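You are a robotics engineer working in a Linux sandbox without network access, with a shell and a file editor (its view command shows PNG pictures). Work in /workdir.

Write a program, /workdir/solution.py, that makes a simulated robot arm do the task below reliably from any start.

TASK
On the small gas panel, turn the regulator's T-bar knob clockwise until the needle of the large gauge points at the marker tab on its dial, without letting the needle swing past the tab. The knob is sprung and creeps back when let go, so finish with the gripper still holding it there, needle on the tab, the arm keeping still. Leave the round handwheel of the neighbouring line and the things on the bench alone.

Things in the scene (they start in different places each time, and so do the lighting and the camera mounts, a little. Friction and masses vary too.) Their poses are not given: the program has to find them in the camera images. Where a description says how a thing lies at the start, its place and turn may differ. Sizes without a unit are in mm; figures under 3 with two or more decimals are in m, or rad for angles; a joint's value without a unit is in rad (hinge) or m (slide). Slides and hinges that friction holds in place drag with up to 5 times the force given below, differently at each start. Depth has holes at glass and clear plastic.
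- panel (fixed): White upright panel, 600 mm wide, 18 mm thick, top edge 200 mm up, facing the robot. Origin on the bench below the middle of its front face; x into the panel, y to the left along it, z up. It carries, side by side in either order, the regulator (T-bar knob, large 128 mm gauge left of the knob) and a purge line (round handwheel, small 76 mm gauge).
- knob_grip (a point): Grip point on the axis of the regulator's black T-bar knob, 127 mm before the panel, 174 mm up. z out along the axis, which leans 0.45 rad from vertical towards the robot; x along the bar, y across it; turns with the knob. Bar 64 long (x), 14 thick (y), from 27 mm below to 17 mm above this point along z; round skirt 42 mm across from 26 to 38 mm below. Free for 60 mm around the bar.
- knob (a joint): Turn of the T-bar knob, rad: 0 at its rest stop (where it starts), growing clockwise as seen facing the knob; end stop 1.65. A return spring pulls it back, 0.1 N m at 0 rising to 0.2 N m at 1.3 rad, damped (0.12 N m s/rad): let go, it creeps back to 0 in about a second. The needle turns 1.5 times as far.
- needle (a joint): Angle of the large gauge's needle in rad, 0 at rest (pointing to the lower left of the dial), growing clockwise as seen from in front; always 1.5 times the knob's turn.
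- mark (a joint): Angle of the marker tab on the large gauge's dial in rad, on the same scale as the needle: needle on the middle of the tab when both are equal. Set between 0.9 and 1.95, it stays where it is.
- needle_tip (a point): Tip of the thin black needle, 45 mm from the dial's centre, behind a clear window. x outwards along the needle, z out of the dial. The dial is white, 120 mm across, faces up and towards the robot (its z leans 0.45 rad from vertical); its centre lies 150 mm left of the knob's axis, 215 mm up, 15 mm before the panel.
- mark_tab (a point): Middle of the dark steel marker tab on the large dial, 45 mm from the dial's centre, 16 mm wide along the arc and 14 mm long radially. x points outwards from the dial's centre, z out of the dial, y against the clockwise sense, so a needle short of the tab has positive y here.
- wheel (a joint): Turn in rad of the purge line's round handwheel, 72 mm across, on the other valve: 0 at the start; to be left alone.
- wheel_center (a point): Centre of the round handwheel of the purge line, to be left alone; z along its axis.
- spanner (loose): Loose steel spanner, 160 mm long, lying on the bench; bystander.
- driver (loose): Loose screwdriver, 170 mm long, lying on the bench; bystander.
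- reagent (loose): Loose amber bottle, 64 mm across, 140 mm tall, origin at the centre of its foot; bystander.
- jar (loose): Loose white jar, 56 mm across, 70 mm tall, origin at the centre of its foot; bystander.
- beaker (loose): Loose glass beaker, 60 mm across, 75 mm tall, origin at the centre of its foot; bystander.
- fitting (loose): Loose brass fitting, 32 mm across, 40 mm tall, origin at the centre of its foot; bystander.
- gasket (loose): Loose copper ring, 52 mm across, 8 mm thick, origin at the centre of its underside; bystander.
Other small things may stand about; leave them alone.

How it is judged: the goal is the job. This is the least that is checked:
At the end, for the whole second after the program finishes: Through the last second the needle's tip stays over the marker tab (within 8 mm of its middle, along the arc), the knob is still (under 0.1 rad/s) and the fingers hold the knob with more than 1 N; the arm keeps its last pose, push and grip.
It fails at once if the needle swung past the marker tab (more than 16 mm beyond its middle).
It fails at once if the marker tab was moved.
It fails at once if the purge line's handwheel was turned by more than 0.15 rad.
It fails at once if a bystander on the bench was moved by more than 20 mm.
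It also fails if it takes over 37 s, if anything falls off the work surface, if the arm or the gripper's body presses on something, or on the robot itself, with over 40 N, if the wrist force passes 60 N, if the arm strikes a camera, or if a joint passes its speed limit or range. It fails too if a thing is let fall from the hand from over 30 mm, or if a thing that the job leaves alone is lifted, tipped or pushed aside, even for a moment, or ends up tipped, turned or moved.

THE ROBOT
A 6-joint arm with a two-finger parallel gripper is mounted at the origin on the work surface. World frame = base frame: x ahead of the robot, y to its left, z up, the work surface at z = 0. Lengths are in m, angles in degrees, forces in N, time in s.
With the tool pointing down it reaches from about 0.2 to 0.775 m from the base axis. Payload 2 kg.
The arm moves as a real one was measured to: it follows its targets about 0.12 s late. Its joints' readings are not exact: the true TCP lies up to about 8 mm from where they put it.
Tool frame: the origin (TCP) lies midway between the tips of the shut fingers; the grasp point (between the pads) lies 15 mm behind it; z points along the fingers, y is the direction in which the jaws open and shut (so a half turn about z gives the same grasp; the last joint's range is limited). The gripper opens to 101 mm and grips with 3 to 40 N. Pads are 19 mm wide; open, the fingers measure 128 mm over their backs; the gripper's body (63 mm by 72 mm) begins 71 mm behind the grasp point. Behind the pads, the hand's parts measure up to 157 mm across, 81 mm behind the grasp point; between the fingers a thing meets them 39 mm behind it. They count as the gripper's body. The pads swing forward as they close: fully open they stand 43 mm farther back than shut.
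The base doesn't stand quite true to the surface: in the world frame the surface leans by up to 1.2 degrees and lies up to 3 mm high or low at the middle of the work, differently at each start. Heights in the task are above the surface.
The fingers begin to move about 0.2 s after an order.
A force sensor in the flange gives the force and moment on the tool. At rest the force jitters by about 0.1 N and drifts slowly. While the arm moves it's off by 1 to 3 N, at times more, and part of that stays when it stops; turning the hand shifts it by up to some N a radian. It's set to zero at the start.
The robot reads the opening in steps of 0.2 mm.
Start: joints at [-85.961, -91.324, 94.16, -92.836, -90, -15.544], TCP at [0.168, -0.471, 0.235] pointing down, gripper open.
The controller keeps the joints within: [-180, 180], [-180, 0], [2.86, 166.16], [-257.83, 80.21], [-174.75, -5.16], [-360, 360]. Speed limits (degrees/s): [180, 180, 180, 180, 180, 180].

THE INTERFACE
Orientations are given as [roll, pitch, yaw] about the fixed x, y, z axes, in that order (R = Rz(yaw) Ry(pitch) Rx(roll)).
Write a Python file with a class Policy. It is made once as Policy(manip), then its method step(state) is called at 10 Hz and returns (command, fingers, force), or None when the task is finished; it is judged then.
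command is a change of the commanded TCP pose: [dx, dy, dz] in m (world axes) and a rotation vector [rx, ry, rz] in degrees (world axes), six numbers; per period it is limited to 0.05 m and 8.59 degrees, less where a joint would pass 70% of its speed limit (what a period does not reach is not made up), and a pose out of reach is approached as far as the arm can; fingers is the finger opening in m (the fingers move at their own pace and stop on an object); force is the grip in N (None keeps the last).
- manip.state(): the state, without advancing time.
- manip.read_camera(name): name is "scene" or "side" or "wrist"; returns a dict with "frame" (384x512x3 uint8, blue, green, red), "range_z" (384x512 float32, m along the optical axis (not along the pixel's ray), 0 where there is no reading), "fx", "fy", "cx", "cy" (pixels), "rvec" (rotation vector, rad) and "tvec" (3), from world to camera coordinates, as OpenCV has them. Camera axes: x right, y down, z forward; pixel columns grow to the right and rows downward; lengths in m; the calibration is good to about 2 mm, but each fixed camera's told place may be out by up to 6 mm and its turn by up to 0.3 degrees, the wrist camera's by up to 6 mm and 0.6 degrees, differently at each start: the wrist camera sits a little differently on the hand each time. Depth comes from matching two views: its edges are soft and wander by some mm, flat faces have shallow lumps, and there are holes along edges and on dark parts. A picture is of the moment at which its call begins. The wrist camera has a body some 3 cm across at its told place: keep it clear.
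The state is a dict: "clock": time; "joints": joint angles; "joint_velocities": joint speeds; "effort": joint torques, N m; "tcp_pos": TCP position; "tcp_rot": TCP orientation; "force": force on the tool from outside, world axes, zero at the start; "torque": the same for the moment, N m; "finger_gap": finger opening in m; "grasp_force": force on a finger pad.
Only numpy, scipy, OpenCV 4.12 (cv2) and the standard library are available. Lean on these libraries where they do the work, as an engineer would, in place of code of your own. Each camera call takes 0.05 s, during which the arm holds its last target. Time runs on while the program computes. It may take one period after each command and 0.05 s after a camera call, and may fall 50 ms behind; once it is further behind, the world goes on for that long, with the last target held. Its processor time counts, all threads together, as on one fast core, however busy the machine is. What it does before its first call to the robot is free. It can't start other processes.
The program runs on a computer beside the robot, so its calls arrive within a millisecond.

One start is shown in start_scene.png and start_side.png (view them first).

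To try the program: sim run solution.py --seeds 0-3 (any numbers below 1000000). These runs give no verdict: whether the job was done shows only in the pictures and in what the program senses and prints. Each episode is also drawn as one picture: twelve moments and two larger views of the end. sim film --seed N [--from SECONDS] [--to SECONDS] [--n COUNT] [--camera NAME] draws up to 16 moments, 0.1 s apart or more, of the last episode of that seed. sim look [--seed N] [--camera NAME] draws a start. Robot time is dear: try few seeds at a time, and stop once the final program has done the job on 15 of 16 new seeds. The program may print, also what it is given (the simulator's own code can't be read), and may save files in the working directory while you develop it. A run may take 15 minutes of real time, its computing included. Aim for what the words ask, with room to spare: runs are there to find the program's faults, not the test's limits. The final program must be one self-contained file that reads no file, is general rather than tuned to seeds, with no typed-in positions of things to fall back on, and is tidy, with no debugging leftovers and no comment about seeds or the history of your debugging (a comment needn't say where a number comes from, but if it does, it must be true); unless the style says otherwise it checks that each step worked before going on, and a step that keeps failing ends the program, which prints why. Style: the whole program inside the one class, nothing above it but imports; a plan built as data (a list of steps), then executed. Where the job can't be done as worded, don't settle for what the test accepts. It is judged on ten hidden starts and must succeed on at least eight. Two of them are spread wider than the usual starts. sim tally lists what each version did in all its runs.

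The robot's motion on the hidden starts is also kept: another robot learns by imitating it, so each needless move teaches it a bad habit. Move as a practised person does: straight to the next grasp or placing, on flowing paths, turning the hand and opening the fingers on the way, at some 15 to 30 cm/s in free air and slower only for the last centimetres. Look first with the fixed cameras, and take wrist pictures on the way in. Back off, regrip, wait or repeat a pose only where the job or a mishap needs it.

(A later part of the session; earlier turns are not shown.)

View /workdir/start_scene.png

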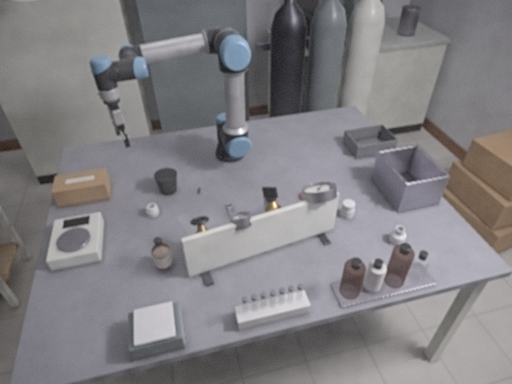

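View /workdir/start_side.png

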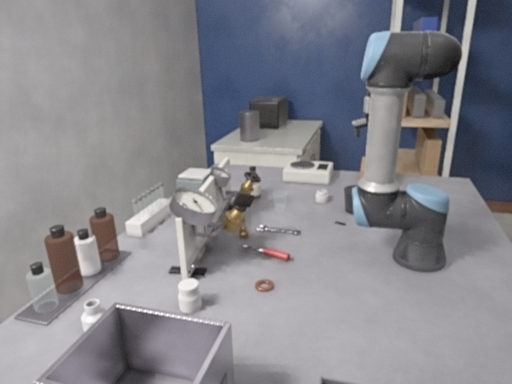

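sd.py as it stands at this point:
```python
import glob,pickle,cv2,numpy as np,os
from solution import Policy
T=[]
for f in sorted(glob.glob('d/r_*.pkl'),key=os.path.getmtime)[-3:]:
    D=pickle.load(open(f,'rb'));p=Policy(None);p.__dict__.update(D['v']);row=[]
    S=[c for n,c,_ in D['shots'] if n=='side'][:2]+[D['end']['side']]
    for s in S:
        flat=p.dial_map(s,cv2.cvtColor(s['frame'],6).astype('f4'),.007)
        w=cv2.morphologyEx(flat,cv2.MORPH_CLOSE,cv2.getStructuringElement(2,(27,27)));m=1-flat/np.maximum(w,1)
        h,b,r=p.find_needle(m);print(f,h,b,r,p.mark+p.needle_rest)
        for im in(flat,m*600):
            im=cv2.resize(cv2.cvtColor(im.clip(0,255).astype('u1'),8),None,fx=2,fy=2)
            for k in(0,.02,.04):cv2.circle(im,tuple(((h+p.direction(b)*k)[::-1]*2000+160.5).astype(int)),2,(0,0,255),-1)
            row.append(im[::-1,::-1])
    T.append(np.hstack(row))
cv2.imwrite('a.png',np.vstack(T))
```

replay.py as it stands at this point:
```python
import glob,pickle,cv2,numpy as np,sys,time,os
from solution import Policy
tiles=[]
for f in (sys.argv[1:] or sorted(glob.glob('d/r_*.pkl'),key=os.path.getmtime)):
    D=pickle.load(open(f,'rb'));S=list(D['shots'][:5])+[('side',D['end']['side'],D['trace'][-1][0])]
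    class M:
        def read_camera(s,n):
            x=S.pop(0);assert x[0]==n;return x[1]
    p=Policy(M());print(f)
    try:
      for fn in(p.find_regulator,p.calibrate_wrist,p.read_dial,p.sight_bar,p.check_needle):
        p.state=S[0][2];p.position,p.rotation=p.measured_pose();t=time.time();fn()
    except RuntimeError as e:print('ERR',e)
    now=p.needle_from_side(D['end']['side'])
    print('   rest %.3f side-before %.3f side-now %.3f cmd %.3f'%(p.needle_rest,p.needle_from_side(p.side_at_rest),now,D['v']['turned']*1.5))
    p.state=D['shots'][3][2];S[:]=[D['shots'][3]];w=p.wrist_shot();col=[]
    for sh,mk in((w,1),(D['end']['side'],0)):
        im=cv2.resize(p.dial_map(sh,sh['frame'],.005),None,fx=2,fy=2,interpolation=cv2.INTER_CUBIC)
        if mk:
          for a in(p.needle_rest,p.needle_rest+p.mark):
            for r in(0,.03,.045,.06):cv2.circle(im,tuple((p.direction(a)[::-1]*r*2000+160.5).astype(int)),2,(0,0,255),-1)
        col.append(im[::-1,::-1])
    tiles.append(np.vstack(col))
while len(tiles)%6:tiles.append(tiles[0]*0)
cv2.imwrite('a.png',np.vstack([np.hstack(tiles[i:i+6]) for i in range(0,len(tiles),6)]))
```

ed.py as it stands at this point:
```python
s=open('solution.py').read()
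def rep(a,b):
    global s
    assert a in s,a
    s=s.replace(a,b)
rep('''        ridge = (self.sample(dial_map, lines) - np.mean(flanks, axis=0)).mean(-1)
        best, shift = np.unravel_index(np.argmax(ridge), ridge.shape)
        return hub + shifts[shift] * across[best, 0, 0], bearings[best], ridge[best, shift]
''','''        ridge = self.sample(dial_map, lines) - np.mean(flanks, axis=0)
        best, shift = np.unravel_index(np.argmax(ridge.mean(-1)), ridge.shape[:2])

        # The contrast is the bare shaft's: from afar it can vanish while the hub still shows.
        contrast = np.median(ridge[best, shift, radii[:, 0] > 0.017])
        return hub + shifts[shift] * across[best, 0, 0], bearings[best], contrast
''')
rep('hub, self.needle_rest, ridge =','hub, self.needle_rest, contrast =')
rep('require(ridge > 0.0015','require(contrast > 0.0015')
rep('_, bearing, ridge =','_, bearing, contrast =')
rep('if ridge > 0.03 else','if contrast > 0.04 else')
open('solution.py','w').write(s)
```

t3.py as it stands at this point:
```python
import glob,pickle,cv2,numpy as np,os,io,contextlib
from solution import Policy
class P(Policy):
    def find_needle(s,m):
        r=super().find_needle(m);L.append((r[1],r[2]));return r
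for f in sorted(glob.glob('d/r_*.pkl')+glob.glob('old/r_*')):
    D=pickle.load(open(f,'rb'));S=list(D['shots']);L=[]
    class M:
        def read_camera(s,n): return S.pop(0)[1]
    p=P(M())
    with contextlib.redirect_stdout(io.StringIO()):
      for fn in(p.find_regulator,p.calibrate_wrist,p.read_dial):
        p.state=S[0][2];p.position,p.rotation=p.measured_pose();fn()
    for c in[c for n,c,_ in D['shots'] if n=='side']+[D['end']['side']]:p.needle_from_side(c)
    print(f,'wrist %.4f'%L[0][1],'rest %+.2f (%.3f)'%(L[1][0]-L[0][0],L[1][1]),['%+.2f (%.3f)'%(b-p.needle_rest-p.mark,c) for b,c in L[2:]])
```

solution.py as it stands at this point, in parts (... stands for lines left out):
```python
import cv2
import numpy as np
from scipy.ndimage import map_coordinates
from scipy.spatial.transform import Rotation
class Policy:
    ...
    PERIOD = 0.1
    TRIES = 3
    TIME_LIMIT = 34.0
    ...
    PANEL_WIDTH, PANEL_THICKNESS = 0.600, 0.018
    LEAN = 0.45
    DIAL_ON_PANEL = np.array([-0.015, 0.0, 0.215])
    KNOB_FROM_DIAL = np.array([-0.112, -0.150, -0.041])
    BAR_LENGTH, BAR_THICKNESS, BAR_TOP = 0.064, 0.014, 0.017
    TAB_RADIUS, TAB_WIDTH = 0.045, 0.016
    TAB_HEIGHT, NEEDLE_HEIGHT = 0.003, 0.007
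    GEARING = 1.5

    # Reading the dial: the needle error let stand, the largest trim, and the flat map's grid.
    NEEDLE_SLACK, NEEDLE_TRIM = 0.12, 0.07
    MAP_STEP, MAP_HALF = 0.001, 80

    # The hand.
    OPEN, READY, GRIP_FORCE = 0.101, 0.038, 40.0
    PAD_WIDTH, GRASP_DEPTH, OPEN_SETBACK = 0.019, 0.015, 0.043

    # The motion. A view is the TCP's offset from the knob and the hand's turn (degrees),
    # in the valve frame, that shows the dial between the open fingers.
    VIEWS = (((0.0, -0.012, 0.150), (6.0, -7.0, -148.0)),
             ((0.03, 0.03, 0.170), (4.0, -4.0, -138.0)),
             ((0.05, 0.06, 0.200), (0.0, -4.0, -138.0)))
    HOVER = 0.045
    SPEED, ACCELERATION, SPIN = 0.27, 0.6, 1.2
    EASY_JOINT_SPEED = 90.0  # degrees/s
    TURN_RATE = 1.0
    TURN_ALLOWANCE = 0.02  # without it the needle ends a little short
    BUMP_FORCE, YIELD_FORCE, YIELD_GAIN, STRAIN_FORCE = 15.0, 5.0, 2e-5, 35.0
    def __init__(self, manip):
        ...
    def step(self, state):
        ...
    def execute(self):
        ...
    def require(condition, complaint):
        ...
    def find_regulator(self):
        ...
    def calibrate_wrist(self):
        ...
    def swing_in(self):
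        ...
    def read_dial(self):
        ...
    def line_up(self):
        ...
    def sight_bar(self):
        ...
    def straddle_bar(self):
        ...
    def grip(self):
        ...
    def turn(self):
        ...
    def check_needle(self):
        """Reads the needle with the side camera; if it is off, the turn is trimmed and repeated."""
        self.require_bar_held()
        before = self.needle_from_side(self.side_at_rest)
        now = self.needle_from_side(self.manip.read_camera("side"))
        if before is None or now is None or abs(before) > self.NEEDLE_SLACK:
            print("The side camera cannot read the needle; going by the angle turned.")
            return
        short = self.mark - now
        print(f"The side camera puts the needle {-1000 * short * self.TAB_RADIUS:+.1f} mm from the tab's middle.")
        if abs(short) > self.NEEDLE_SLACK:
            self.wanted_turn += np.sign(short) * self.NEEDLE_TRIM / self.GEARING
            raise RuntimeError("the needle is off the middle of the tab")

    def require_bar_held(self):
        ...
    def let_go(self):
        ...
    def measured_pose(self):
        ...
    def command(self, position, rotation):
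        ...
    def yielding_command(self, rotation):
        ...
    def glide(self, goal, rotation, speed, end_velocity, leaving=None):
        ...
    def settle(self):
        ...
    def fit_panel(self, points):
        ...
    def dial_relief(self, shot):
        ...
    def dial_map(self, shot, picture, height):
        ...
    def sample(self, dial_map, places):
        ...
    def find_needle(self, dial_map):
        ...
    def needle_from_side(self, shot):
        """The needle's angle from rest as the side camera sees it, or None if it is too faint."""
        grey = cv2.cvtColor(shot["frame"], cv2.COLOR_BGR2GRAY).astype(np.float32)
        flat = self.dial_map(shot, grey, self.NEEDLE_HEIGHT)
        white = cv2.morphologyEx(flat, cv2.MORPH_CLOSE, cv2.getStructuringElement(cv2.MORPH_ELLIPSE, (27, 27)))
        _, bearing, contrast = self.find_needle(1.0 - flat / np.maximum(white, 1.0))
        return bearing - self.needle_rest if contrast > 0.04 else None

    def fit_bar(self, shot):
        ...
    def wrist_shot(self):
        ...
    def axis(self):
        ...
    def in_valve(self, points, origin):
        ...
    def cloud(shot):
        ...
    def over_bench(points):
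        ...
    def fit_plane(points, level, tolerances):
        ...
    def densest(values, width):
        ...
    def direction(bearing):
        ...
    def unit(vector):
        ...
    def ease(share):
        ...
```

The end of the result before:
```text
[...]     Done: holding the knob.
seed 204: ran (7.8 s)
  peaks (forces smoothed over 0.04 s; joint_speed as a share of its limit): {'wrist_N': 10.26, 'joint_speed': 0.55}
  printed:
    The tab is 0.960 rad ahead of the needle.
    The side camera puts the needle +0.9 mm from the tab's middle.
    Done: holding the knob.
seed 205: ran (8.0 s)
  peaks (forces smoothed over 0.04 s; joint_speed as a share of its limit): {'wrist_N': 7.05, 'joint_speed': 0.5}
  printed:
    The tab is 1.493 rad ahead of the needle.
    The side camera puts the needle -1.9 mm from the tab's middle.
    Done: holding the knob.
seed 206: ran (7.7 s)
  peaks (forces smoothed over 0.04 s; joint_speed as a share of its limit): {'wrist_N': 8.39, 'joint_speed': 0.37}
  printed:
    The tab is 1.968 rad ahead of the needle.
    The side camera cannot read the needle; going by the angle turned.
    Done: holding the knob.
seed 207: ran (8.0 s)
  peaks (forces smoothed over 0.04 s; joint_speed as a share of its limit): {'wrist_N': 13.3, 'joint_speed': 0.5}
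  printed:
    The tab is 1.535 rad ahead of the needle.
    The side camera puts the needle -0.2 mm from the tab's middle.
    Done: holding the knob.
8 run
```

```bash
cd /workdir; sim run solution.py --seeds 208-215 | grep -v -E "drawn|printed"; sim tally | tail -5
cat > m.py <<'E'
import cv2,glob,numpy as np
T=[]
for s in range(200,216):
    im=cv2.imread(glob.glob('pics/film_*_%d.png'%s)[0])[675:,600:]
    t=cv2.resize(im[170:310,130:340],None,fx=2.3,fy=2.3,interpolation=cv2.INTER_CUBIC);cv2.putText(t,str(s),(5,20),0,.7,(0,255,255),2);T.append(t)
cv2.imwrite('a.png',np.vstack([np.hstack(T[i:i+4]) for i in range(0,16,4)]))
E
python3 m.py
```

View /workdir/a.png

```text
seed 208: ran (8.8 s)
  peaks (forces smoothed over 0.04 s; joint_speed as a share of its limit): {'wrist_N': 6.13, 'joint_speed': 0.46}
    The tab is 1.853 rad ahead of the needle.
    The side camera puts the needle +2.1 mm from the tab's middle.
    Done: holding the knob.
seed 209: ran (8.8 s)
  peaks (forces smoothed over 0.04 s; joint_speed as a share of its limit): {'wrist_N': 7.72, 'joint_speed': 0.5}
    The tab is 1.893 rad ahead of the needle.
    The side camera puts the needle +3.5 mm from the tab's middle.
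    Done: holding the knob.
seed 210: ran (7.7 s)
  peaks (forces smoothed over 0.04 s; joint_speed as a share of its limit): {'wrist_N': 11.2, 'joint_speed': 0.4}
    The tab is 1.835 rad ahead of the needle.
    The side camera puts the needle +0.2 mm from the tab's middle.
    Done: holding the knob.
seed 211: ran (7.3 s)
  peaks (forces smoothed over 0.04 s; joint_speed as a share of its limit): {'wrist_N': 7.37, 'joint_speed': 0.44}
    The tab is 1.070 rad ahead of the needle.
    The side camera puts the needle +0.4 mm from the tab's middle.
    Done: holding the knob.
seed 212: ran (8.8 s)
  peaks (forces smoothed over 0.04 s; joint_speed as a share of its limit): {'wrist_N': 10.47, 'joint_speed': 0.46}
    The tab is 1.943 rad ahead of the needle.
    The side camera puts the needle -2.8 mm from the tab's middle.
    Done: holding the knob.
seed 213: ran (8.6 s)
  peaks (forces smoothed over 0.04 s; joint_speed as a share of its limit): {'wrist_N': 9.81, 'joint_speed': 0.58}
    The tab is 1.740 rad ahead of the needle.
    The side camera puts the needle -0.0 mm from the tab's middle.
    Done: holding the knob.
seed 214: ran (6.8 s)
  peaks (forces smoothed over 0.04 s; joint_speed as a share of its limit): {'wrist_N': 6.86, 'joint_speed': 0.35}
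    The tab is 1.158 rad ahead of the needle.
    The side camera cannot read the needle; going by the angle turned.
    Done: holding the knob.
seed 215: ran (8.9 s)
  peaks (forces smoothed over 0.04 s; joint_speed as a share of its limit): {'wrist_N': 19.32, 'joint_speed': 0.38}
    The tab is 1.113 rad ahead of the needle.
    The side camera puts the needle -19.0 mm from the tab's middle.
    Step 'check the needle' failed: the needle is off the middle of the tab.
    The side camera puts the needle -15.0 mm from the tab's middle.
    Step 'check the needle' failed: the needle is off the middle of the tab.
    The side camera puts the needle +8.0 mm from the tab's middle.
    Step 'check the needle' failed: the needle is off the middle of the tab.
    Stopped: step 'check the needle' keeps failing.
8 run
version 4, dev.py: 6 runs, on seeds 10-15; peak wrist force 15 N, highest fall 0 mm, largest shift of a thing to be left alone 0 mm
version 5, fault.py: 1 runs, on seeds 11; peak wrist force 10 N, highest fall 0 mm, largest shift of a thing to be left alone 0 mm
version 6, solution.py: 8 runs, on seeds 100-107; peak wrist force 19 N, highest fall 0 mm, largest shift of a thing to be left alone 0 mm
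version 7, dev.py: 3 runs, on seeds 100,102,107; peak wrist force 19 N, highest fall 0 mm, largest shift of a thing to be left alone 0 mm
version 8, solution.py as it stands: 16 runs, on seeds 200-215; peak wrist force 19 N, highest fall 0 mm, largest shift of a thing to be left alone 0 mm
```

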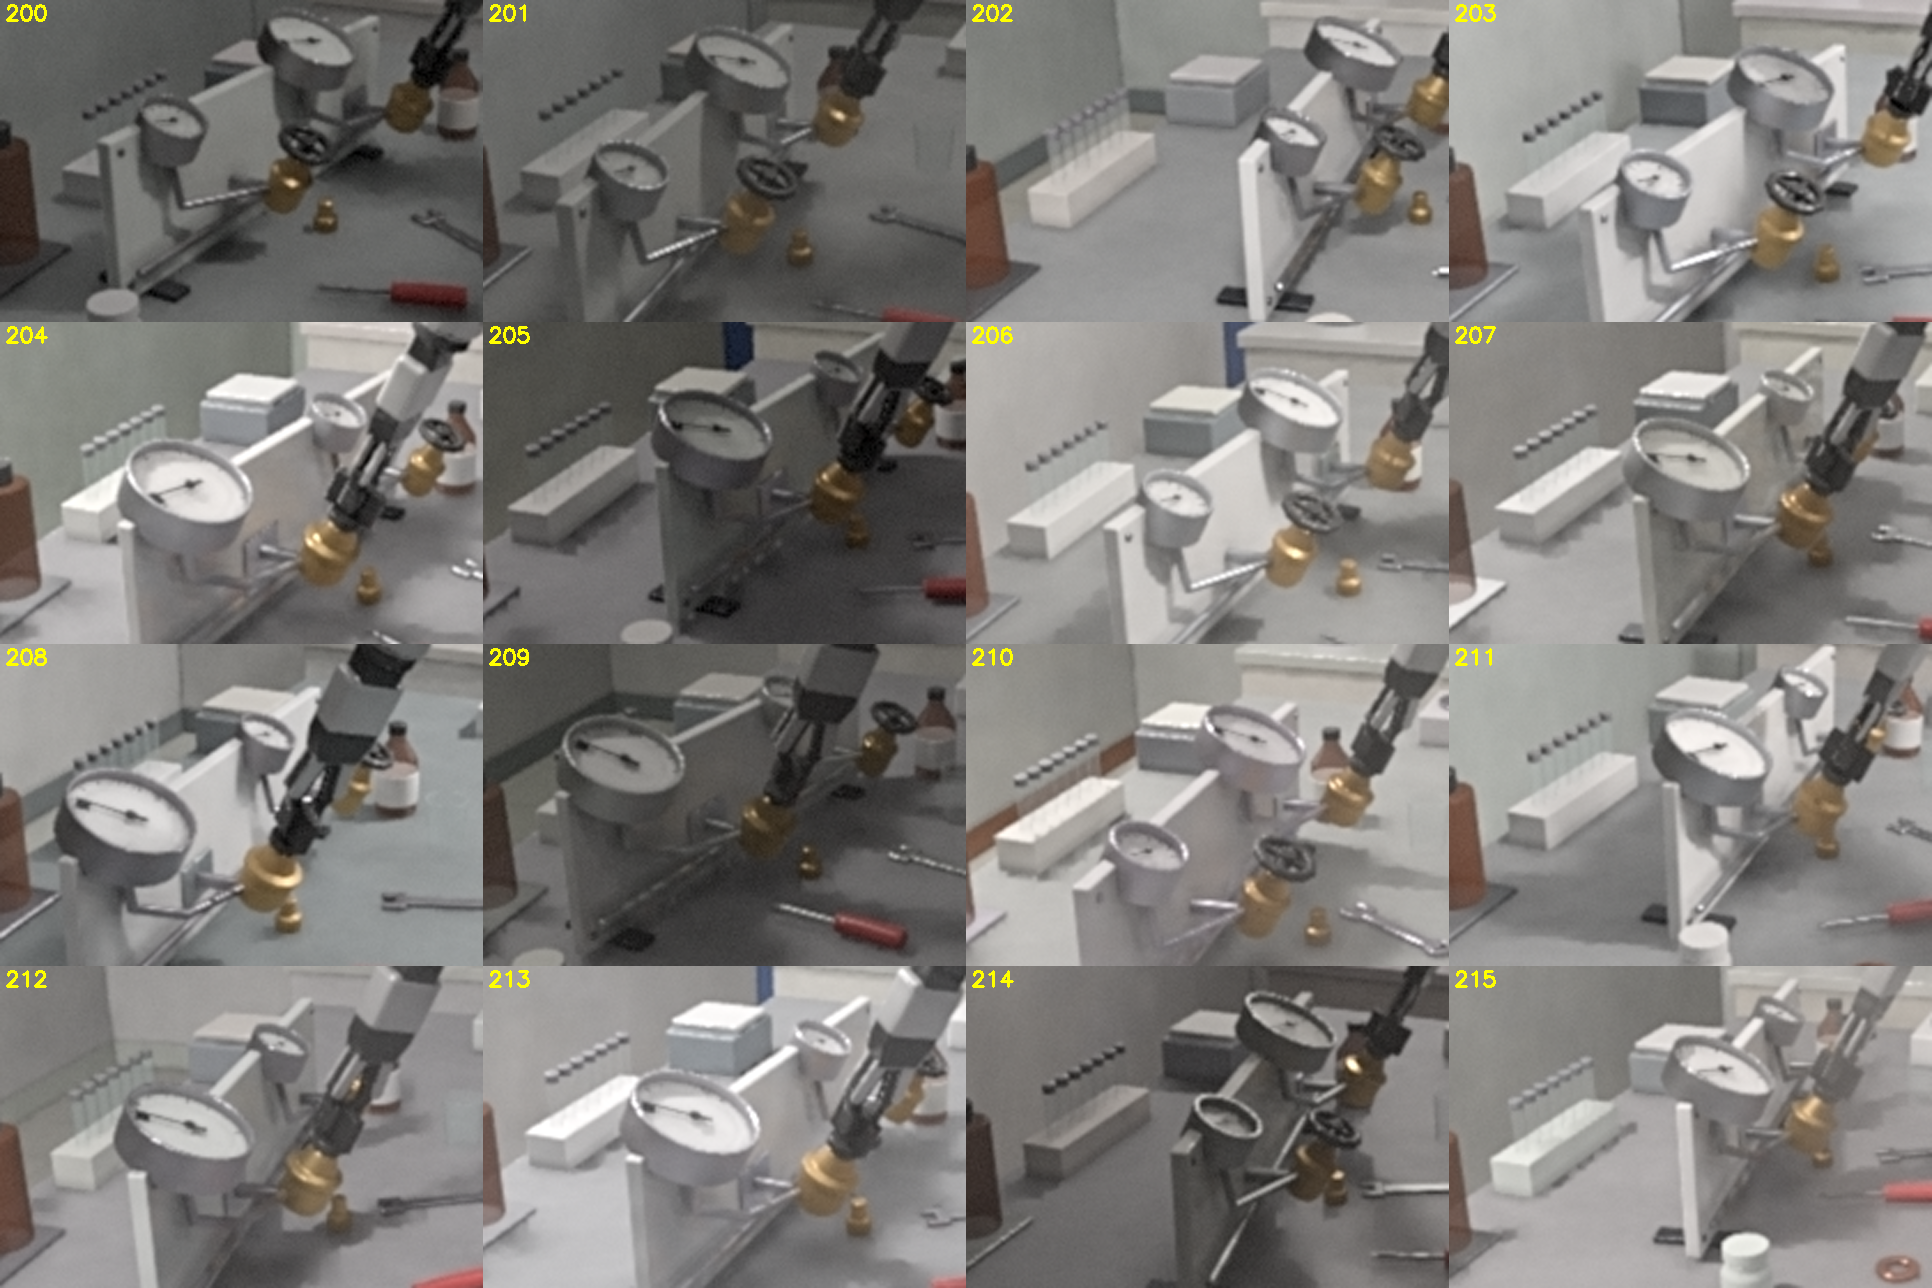

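```bash
cd /workdir; cat solution.py wrap.txt > dev.py; sim run dev.py --seeds 214,215 | grep -E "side|knob \["; sed -i 's/\[-3:\]/[-2:]/' sd.py; python3 sd.py; cp a.png b.png; python3 replay.py $(ls -t d/r_* | head -2) | grep rest; python3 -c "
import cv2,numpy as np
a=cv2.imread('a.png');b=cv2.imread('b.png');cv2.imwrite('a.png',np.vstack([b,a[:322]]))"
```

View /workdir/a.png

```text
    The side camera cannot read the needle; going by the angle turned.
    knob [ 0.542 -0.215  0.179] cam [2.  1.7 3. ] rest 0.740 gap 0.01309 F [-0.3  0.4  5.9] t 5.45 cpu 0.116 id 54160
    The side camera puts the needle -19.0 mm from the tab's middle.
    The side camera puts the needle -15.0 mm from the tab's middle.
    The side camera puts the needle +8.0 mm from the tab's middle.
    knob [ 0.527 -0.062  0.18 ] cam [1.2 0.8 3.1] rest 0.790 gap 0.01309 F [-3.7  1.2  0.3] t 7.55 cpu 0.100 id 52716
d/r_54160.pkl [0.0043158  0.02172019] 1.07 0.057809964 1.8975000000000006
d/r_54160.pkl [0.00103341 0.02125631] 1.83 0.07361771 1.8975000000000006
d/r_54160.pkl [0.00103341 0.02125631] 1.83 0.08031182 1.8975000000000006
d/r_52716.pkl [0.00495832 0.02255402] 0.9 0.07822002 1.9025000000000007
d/r_52716.pkl [-0.00249794  0.02095466] 1.48 0.08996639 1.9025000000000007
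d/r_52716.pkl [-0.0056194   0.02246245] 2.08 0.10345141 1.9025000000000007
   rest 0.790 side-before 0.110 side-now 1.290 cmd 1.283
   rest 0.740 side-before 0.330 side-now 1.090 cmd 1.188
```

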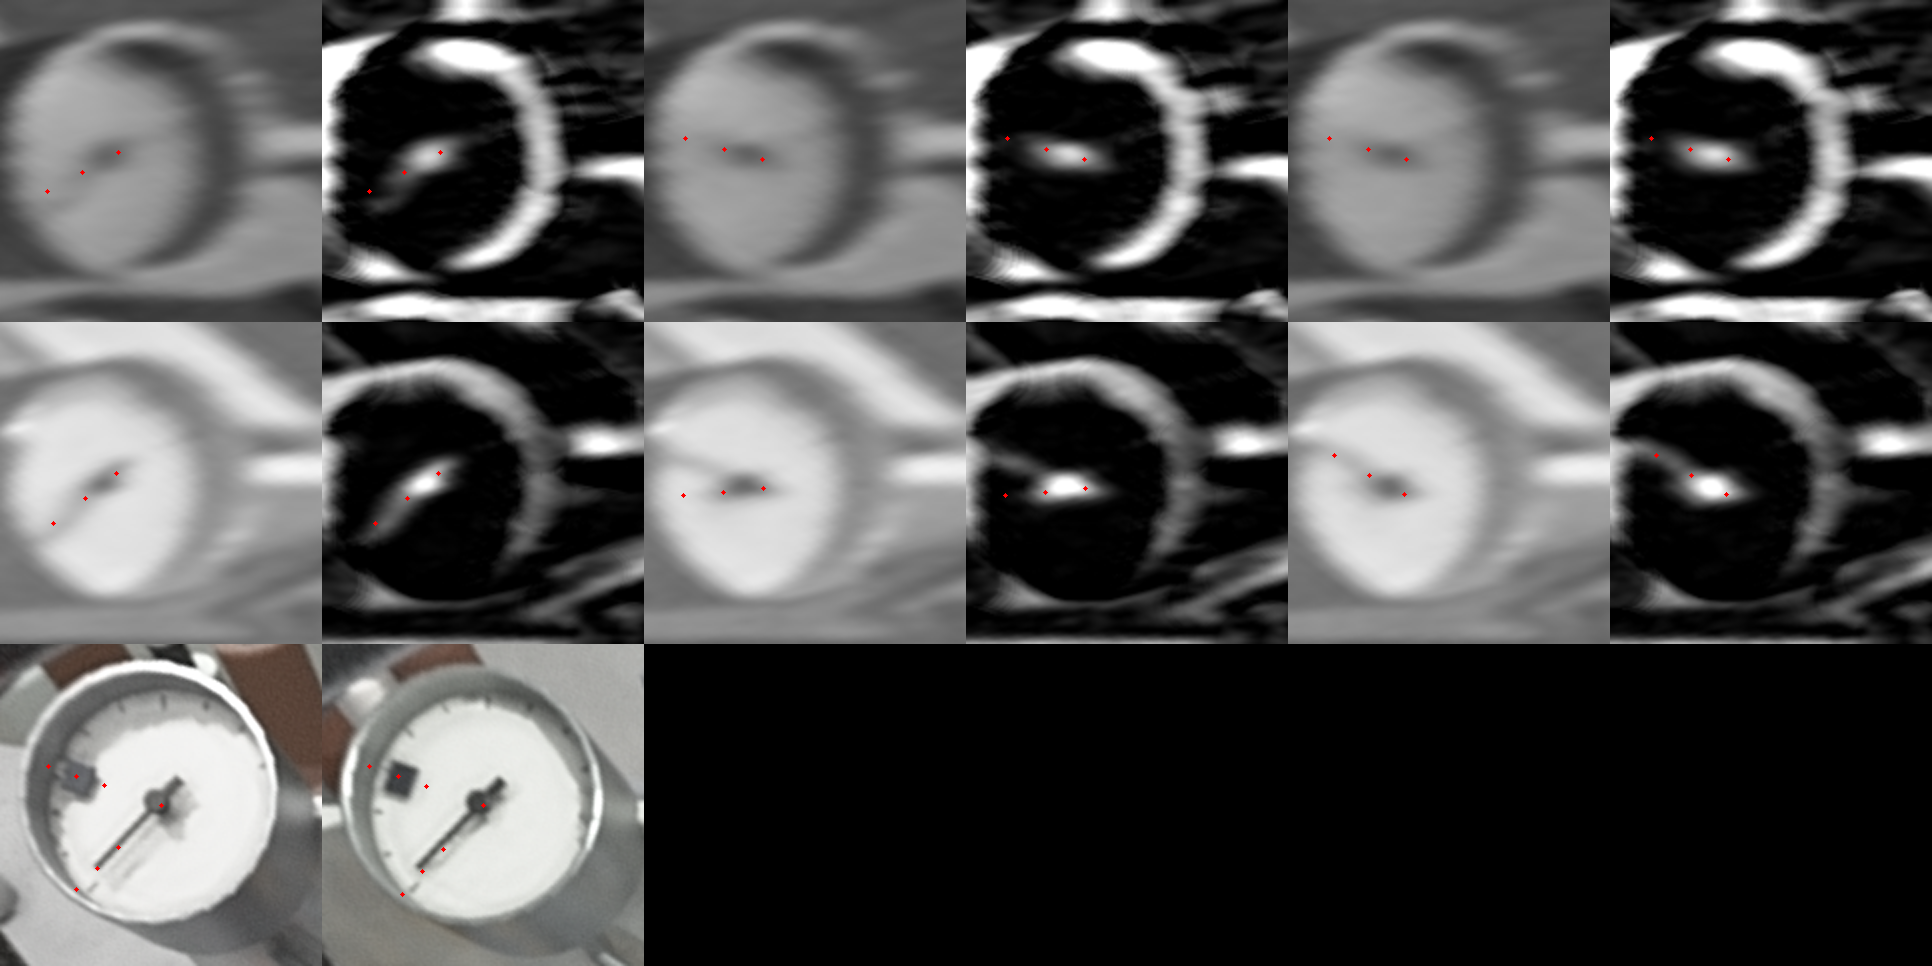

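```bash
cd /workdir; cat > ed.py <<'E'
s=open('solution.py').read()
def rep(a,b):
    global s
    assert a in s,a
    s=s.replace(a,b)
rep('''        grey = cv2.cvtColor(shot["frame"], cv2.COLOR_BGR2GRAY).astype(np.float32)
        flat = self.dial_map(shot, grey, self.NEEDLE_HEIGHT)
''','''        # The view is so slanting that the face's height has to come from this camera's own depth.
        points = self.in_valve(self.cloud(shot), self.dial)
        face = points[(np.hypot(*points[:, :2].T) < 0.04) & (abs(points[:, 2]) < 0.03), 2]
        if len(face) < 30:
            return None
        grey = cv2.cvtColor(shot["frame"], cv2.COLOR_BGR2GRAY).astype(np.float32)
        flat = self.dial_map(shot, grey, np.median(face) + self.NEEDLE_HEIGHT)
''')
rep('''        if before is None or now is None or abs(before) > self.NEEDLE_SLACK:
''','''        if (before is None or now is None or abs(before) > self.NEEDLE_SLACK
                or abs(now - self.turned * self.GEARING) > self.GRIP_PLAY):
''')
rep('''    # Reading the dial: the needle error let stand, the largest trim, and the flat map's grid.
    NEEDLE_SLACK, NEEDLE_TRIM = 0.12, 0.07
    MAP_STEP, MAP_HALF = 0.001, 80
''','''    # Reading the dial.
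    NEEDLE_SLACK = 0.12  # needle error that is let stand
    NEEDLE_TRIM = 0.05  # needle movement of one correction
    GRIP_PLAY = 0.25  # with the bar held squarely, a needle error beyond this is a misreading
    MAP_STEP, MAP_HALF = 0.001, 80
''')
open('solution.py','w').write(s)
E
python3 ed.py; sed -i 's/L.append((r\[1\],r\[2\]))/L.append((r[1],r[2]));H.append(r[0])/; s/;L=\[\]/;L=[];H=[]/; s/print(f,/print(f,(H[-1]*1e3).round(),/' t3.py; python3 t3.py
```

```text
d/r_44107.pkl [ 1. -6.] wrist 0.0051 rest +0.03 (0.068) ['-0.60 (0.005)', '-0.01 (0.023)', '-0.02 (0.022)']
d/r_47896.pkl [ 4. -1.] wrist 0.0047 rest +0.02 (0.210) ['+0.04 (0.094)', '+0.03 (0.098)']
d/r_49478.pkl [-2. 13.] wrist 0.0049 rest +0.01 (0.157) ['+0.07 (0.130)', '+0.08 (0.128)']
d/r_51054.pkl [-4.  9.] wrist 0.0053 rest -0.05 (0.199) ['+0.13 (0.114)', '+0.11 (0.112)']
d/r_51628.pkl [-1.  2.] wrist 0.0051 rest +0.01 (0.196) ['-0.28 (-0.003)', '+0.09 (0.083)', '+0.10 (0.089)']
d/r_51864.pkl [-2.  1.] wrist 0.0052 rest +0.05 (0.225) ['+0.02 (0.083)', '+0.01 (0.082)']
d/r_52716.pkl [3. 0.] wrist 0.0046 rest +0.00 (0.088) ['+0.01 (0.119)', '+0.09 (0.104)', '+0.14 (0.104)', '+0.15 (0.105)']
d/r_54160.pkl [ 4. 12.] wrist 0.0047 rest +0.09 (0.037) ['-0.12 (0.034)', '-0.12 (0.037)']
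d/r_54559.pkl [2. 5.] wrist 0.0054 rest +0.07 (0.044) ['+0.00 (0.158)', '+0.01 (0.136)']
d/r_58607.pkl [-12.   3.] wrist 0.0051 rest +0.02 (0.296) ['+0.02 (0.113)', '+0.01 (0.111)']
d/r_60598.pkl [-8. 11.] wrist 0.0047 rest +0.03 (0.324) ['+0.05 (0.169)', '+0.04 (0.173)']
old/r_53758.pkl [3. 6.] wrist 0.0047 rest -0.01 (0.204) ['-0.13 (0.129)']
old/r_55136.pkl [-8. -1.] wrist 0.0050 rest +0.01 (0.269) ['-0.13 (0.260)']
old/r_60323.pkl [-3.  3.] wrist 0.0045 rest +0.03 (0.088) ['-0.14 (0.075)']
```

```bash
cd /workdir; sim run solution.py --seeds 300-315 | grep -v -E "drawn|printed"; sim tally | tail -2; sed -i 's/range(200,216)/range(300,316)/; s/im\[170:310,130:340\]/im[160:300,120:330]/' m.py; python3 m.py
```

View /workdir/a.png

```text
seed 300: ran (7.1 s)
  peaks (forces smoothed over 0.04 s; joint_speed as a share of its limit): {'wrist_N': 7.94, 'joint_speed': 0.32}
    The tab is 1.330 rad ahead of the needle.
    The side camera puts the needle -2.7 mm from the tab's middle.
    Done: holding the knob.
seed 301: ran (7.0 s)
  peaks (forces smoothed over 0.04 s; joint_speed as a share of its limit): {'wrist_N': 15.02, 'joint_speed': 0.35}
    The tab is 1.473 rad ahead of the needle.
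    The side camera cannot read the needle; going by the angle turned.
    Done: holding the knob.
seed 302: ran (8.8 s)
  peaks (forces smoothed over 0.04 s; joint_speed as a share of its limit): {'wrist_N': 6.52, 'joint_speed': 0.56}
    The tab is 1.913 rad ahead of the needle.
    The side camera puts the needle +0.3 mm from the tab's middle.
    Done: holding the knob.
seed 303: ran (8.0 s)
  peaks (forces smoothed over 0.04 s; joint_speed as a share of its limit): {'wrist_N': 6.84, 'joint_speed': 0.62}
    The tab is 1.148 rad ahead of the needle.
    The side camera puts the needle +0.1 mm from the tab's middle.
    Done: holding the knob.
seed 304: ran (7.8 s)
  peaks (forces smoothed over 0.04 s; joint_speed as a share of its limit): {'wrist_N': 6.48, 'joint_speed': 0.53}
    The tab is 0.913 rad ahead of the needle.
    The side camera puts the needle -1.0 mm from the tab's middle.
    Done: holding the knob.
seed 305: ran (8.3 s)
  peaks (forces smoothed over 0.04 s; joint_speed as a share of its limit): {'wrist_N': 8.08, 'joint_speed': 0.56}
    The tab is 1.205 rad ahead of the needle.
    The side camera puts the needle +3.4 mm from the tab's middle.
    Done: holding the knob.
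seed 306: ran (8.0 s)
  peaks (forces smoothed over 0.04 s; joint_speed as a share of its limit): {'wrist_N': 6.53, 'joint_speed': 0.44}
    The tab is 1.865 rad ahead of the needle.
    The side camera puts the needle -1.1 mm from the tab's middle.
    Done: holding the knob.
seed 307: ran (8.3 s)
  peaks (forces smoothed over 0.04 s; joint_speed as a share of its limit): {'wrist_N': 9.62, 'joint_speed': 0.46}
    The tab is 1.813 rad ahead of the needle.
    The side camera puts the needle -1.0 mm from the tab's middle.
    Done: holding the knob.
seed 308: ran (7.3 s)
  peaks (forces smoothed over 0.04 s; joint_speed as a share of its limit): {'wrist_N': 15.04, 'joint_speed': 0.41}
    The tab is 1.340 rad ahead of the needle.
    The side camera puts the needle -1.4 mm from the tab's middle.
    Done: holding the knob.
seed 309: ran (7.4 s)
  peaks (forces smoothed over 0.04 s; joint_speed as a share of its limit): {'wrist_N': 10.71, 'joint_speed': 0.4}
    The tab is 1.663 rad ahead of the needle.
    The side camera puts the needle -0.1 mm from the tab's middle.
    Done: holding the knob.
seed 310: ran (8.4 s)
  peaks (forces smoothed over 0.04 s; joint_speed as a share of its limit): {'wrist_N': 6.72, 'joint_speed': 0.46}
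    The tab is 1.403 rad ahead of the needle.
    The side camera puts the needle -0.6 mm from the tab's middle.
    Done: holding the knob.
seed 311: ran (7.9 s)
  peaks (forces smoothed over 0.04 s; joint_speed as a share of its limit): {'wrist_N': 15.04, 'joint_speed': 0.38}
    The tab is 1.903 rad ahead of the needle.
    The side camera cannot read the needle; going by the angle turned.
    Done: holding the knob.
seed 312: ran (7.8 s)
  peaks (forces smoothed over 0.04 s; joint_speed as a share of its limit): {'wrist_N': 7.8, 'joint_speed': 0.55}
    The tab is 1.255 rad ahead of the needle.
    The side camera puts the needle -0.2 mm from the tab's middle.
    Done: holding the knob.
seed 313: ran (7.1 s)
  peaks (forces smoothed over 0.04 s; joint_speed as a share of its limit): {'wrist_N': 14.4, 'joint_speed': 0.45}
    The tab is 1.125 rad ahead of the needle.
    The side camera puts the needle +1.6 mm from the tab's middle.
    Done: holding the knob.
seed 314: ran (7.7 s)
  peaks (forces smoothed over 0.04 s; joint_speed as a share of its limit): {'wrist_N': 8.52, 'joint_speed': 0.42}
    The tab is 1.583 rad ahead of the needle.
    The side camera puts the needle -0.6 mm from the tab's middle.
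    Done: holding the knob.
seed 315: ran (7.5 s)
  peaks (forces smoothed over 0.04 s; joint_speed as a share of its limit): {'wrist_N': 13.6, 'joint_speed': 0.36}
    The tab is 1.715 rad ahead of the needle.
    The side camera cannot read the needle; going by the angle turned.
    Done: holding the knob.
16 run
version 9, dev.py: 2 runs, on seeds 214-215; peak wrist force 19 N, highest fall 0 mm, largest shift of a thing to be left alone 0 mm
version 10, solution.py as it stands: 16 runs, on seeds 300-315; peak wrist force 15 N, highest fall 0 mm, largest shift of a thing to be left alone 0 mm
```

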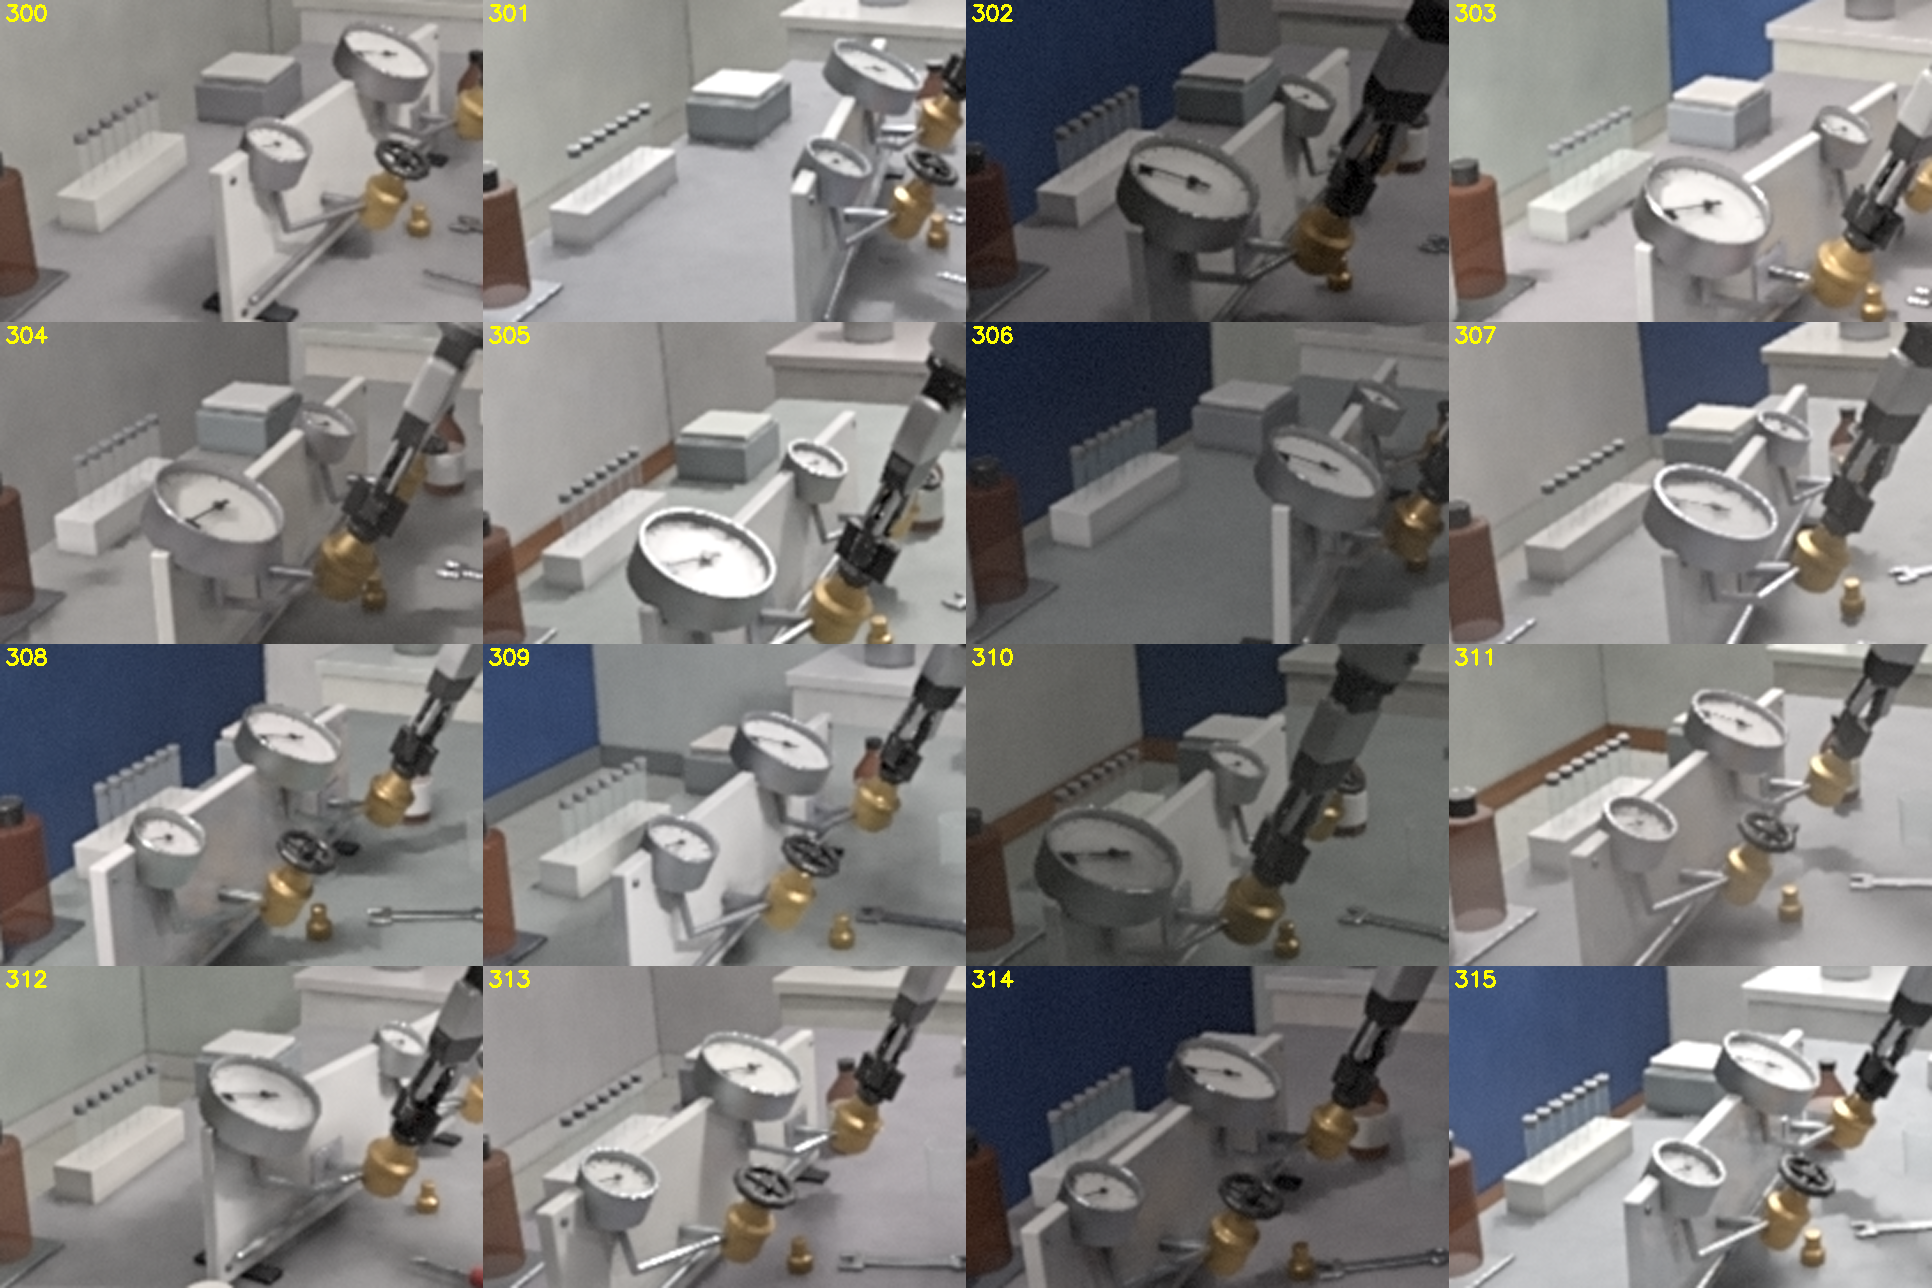

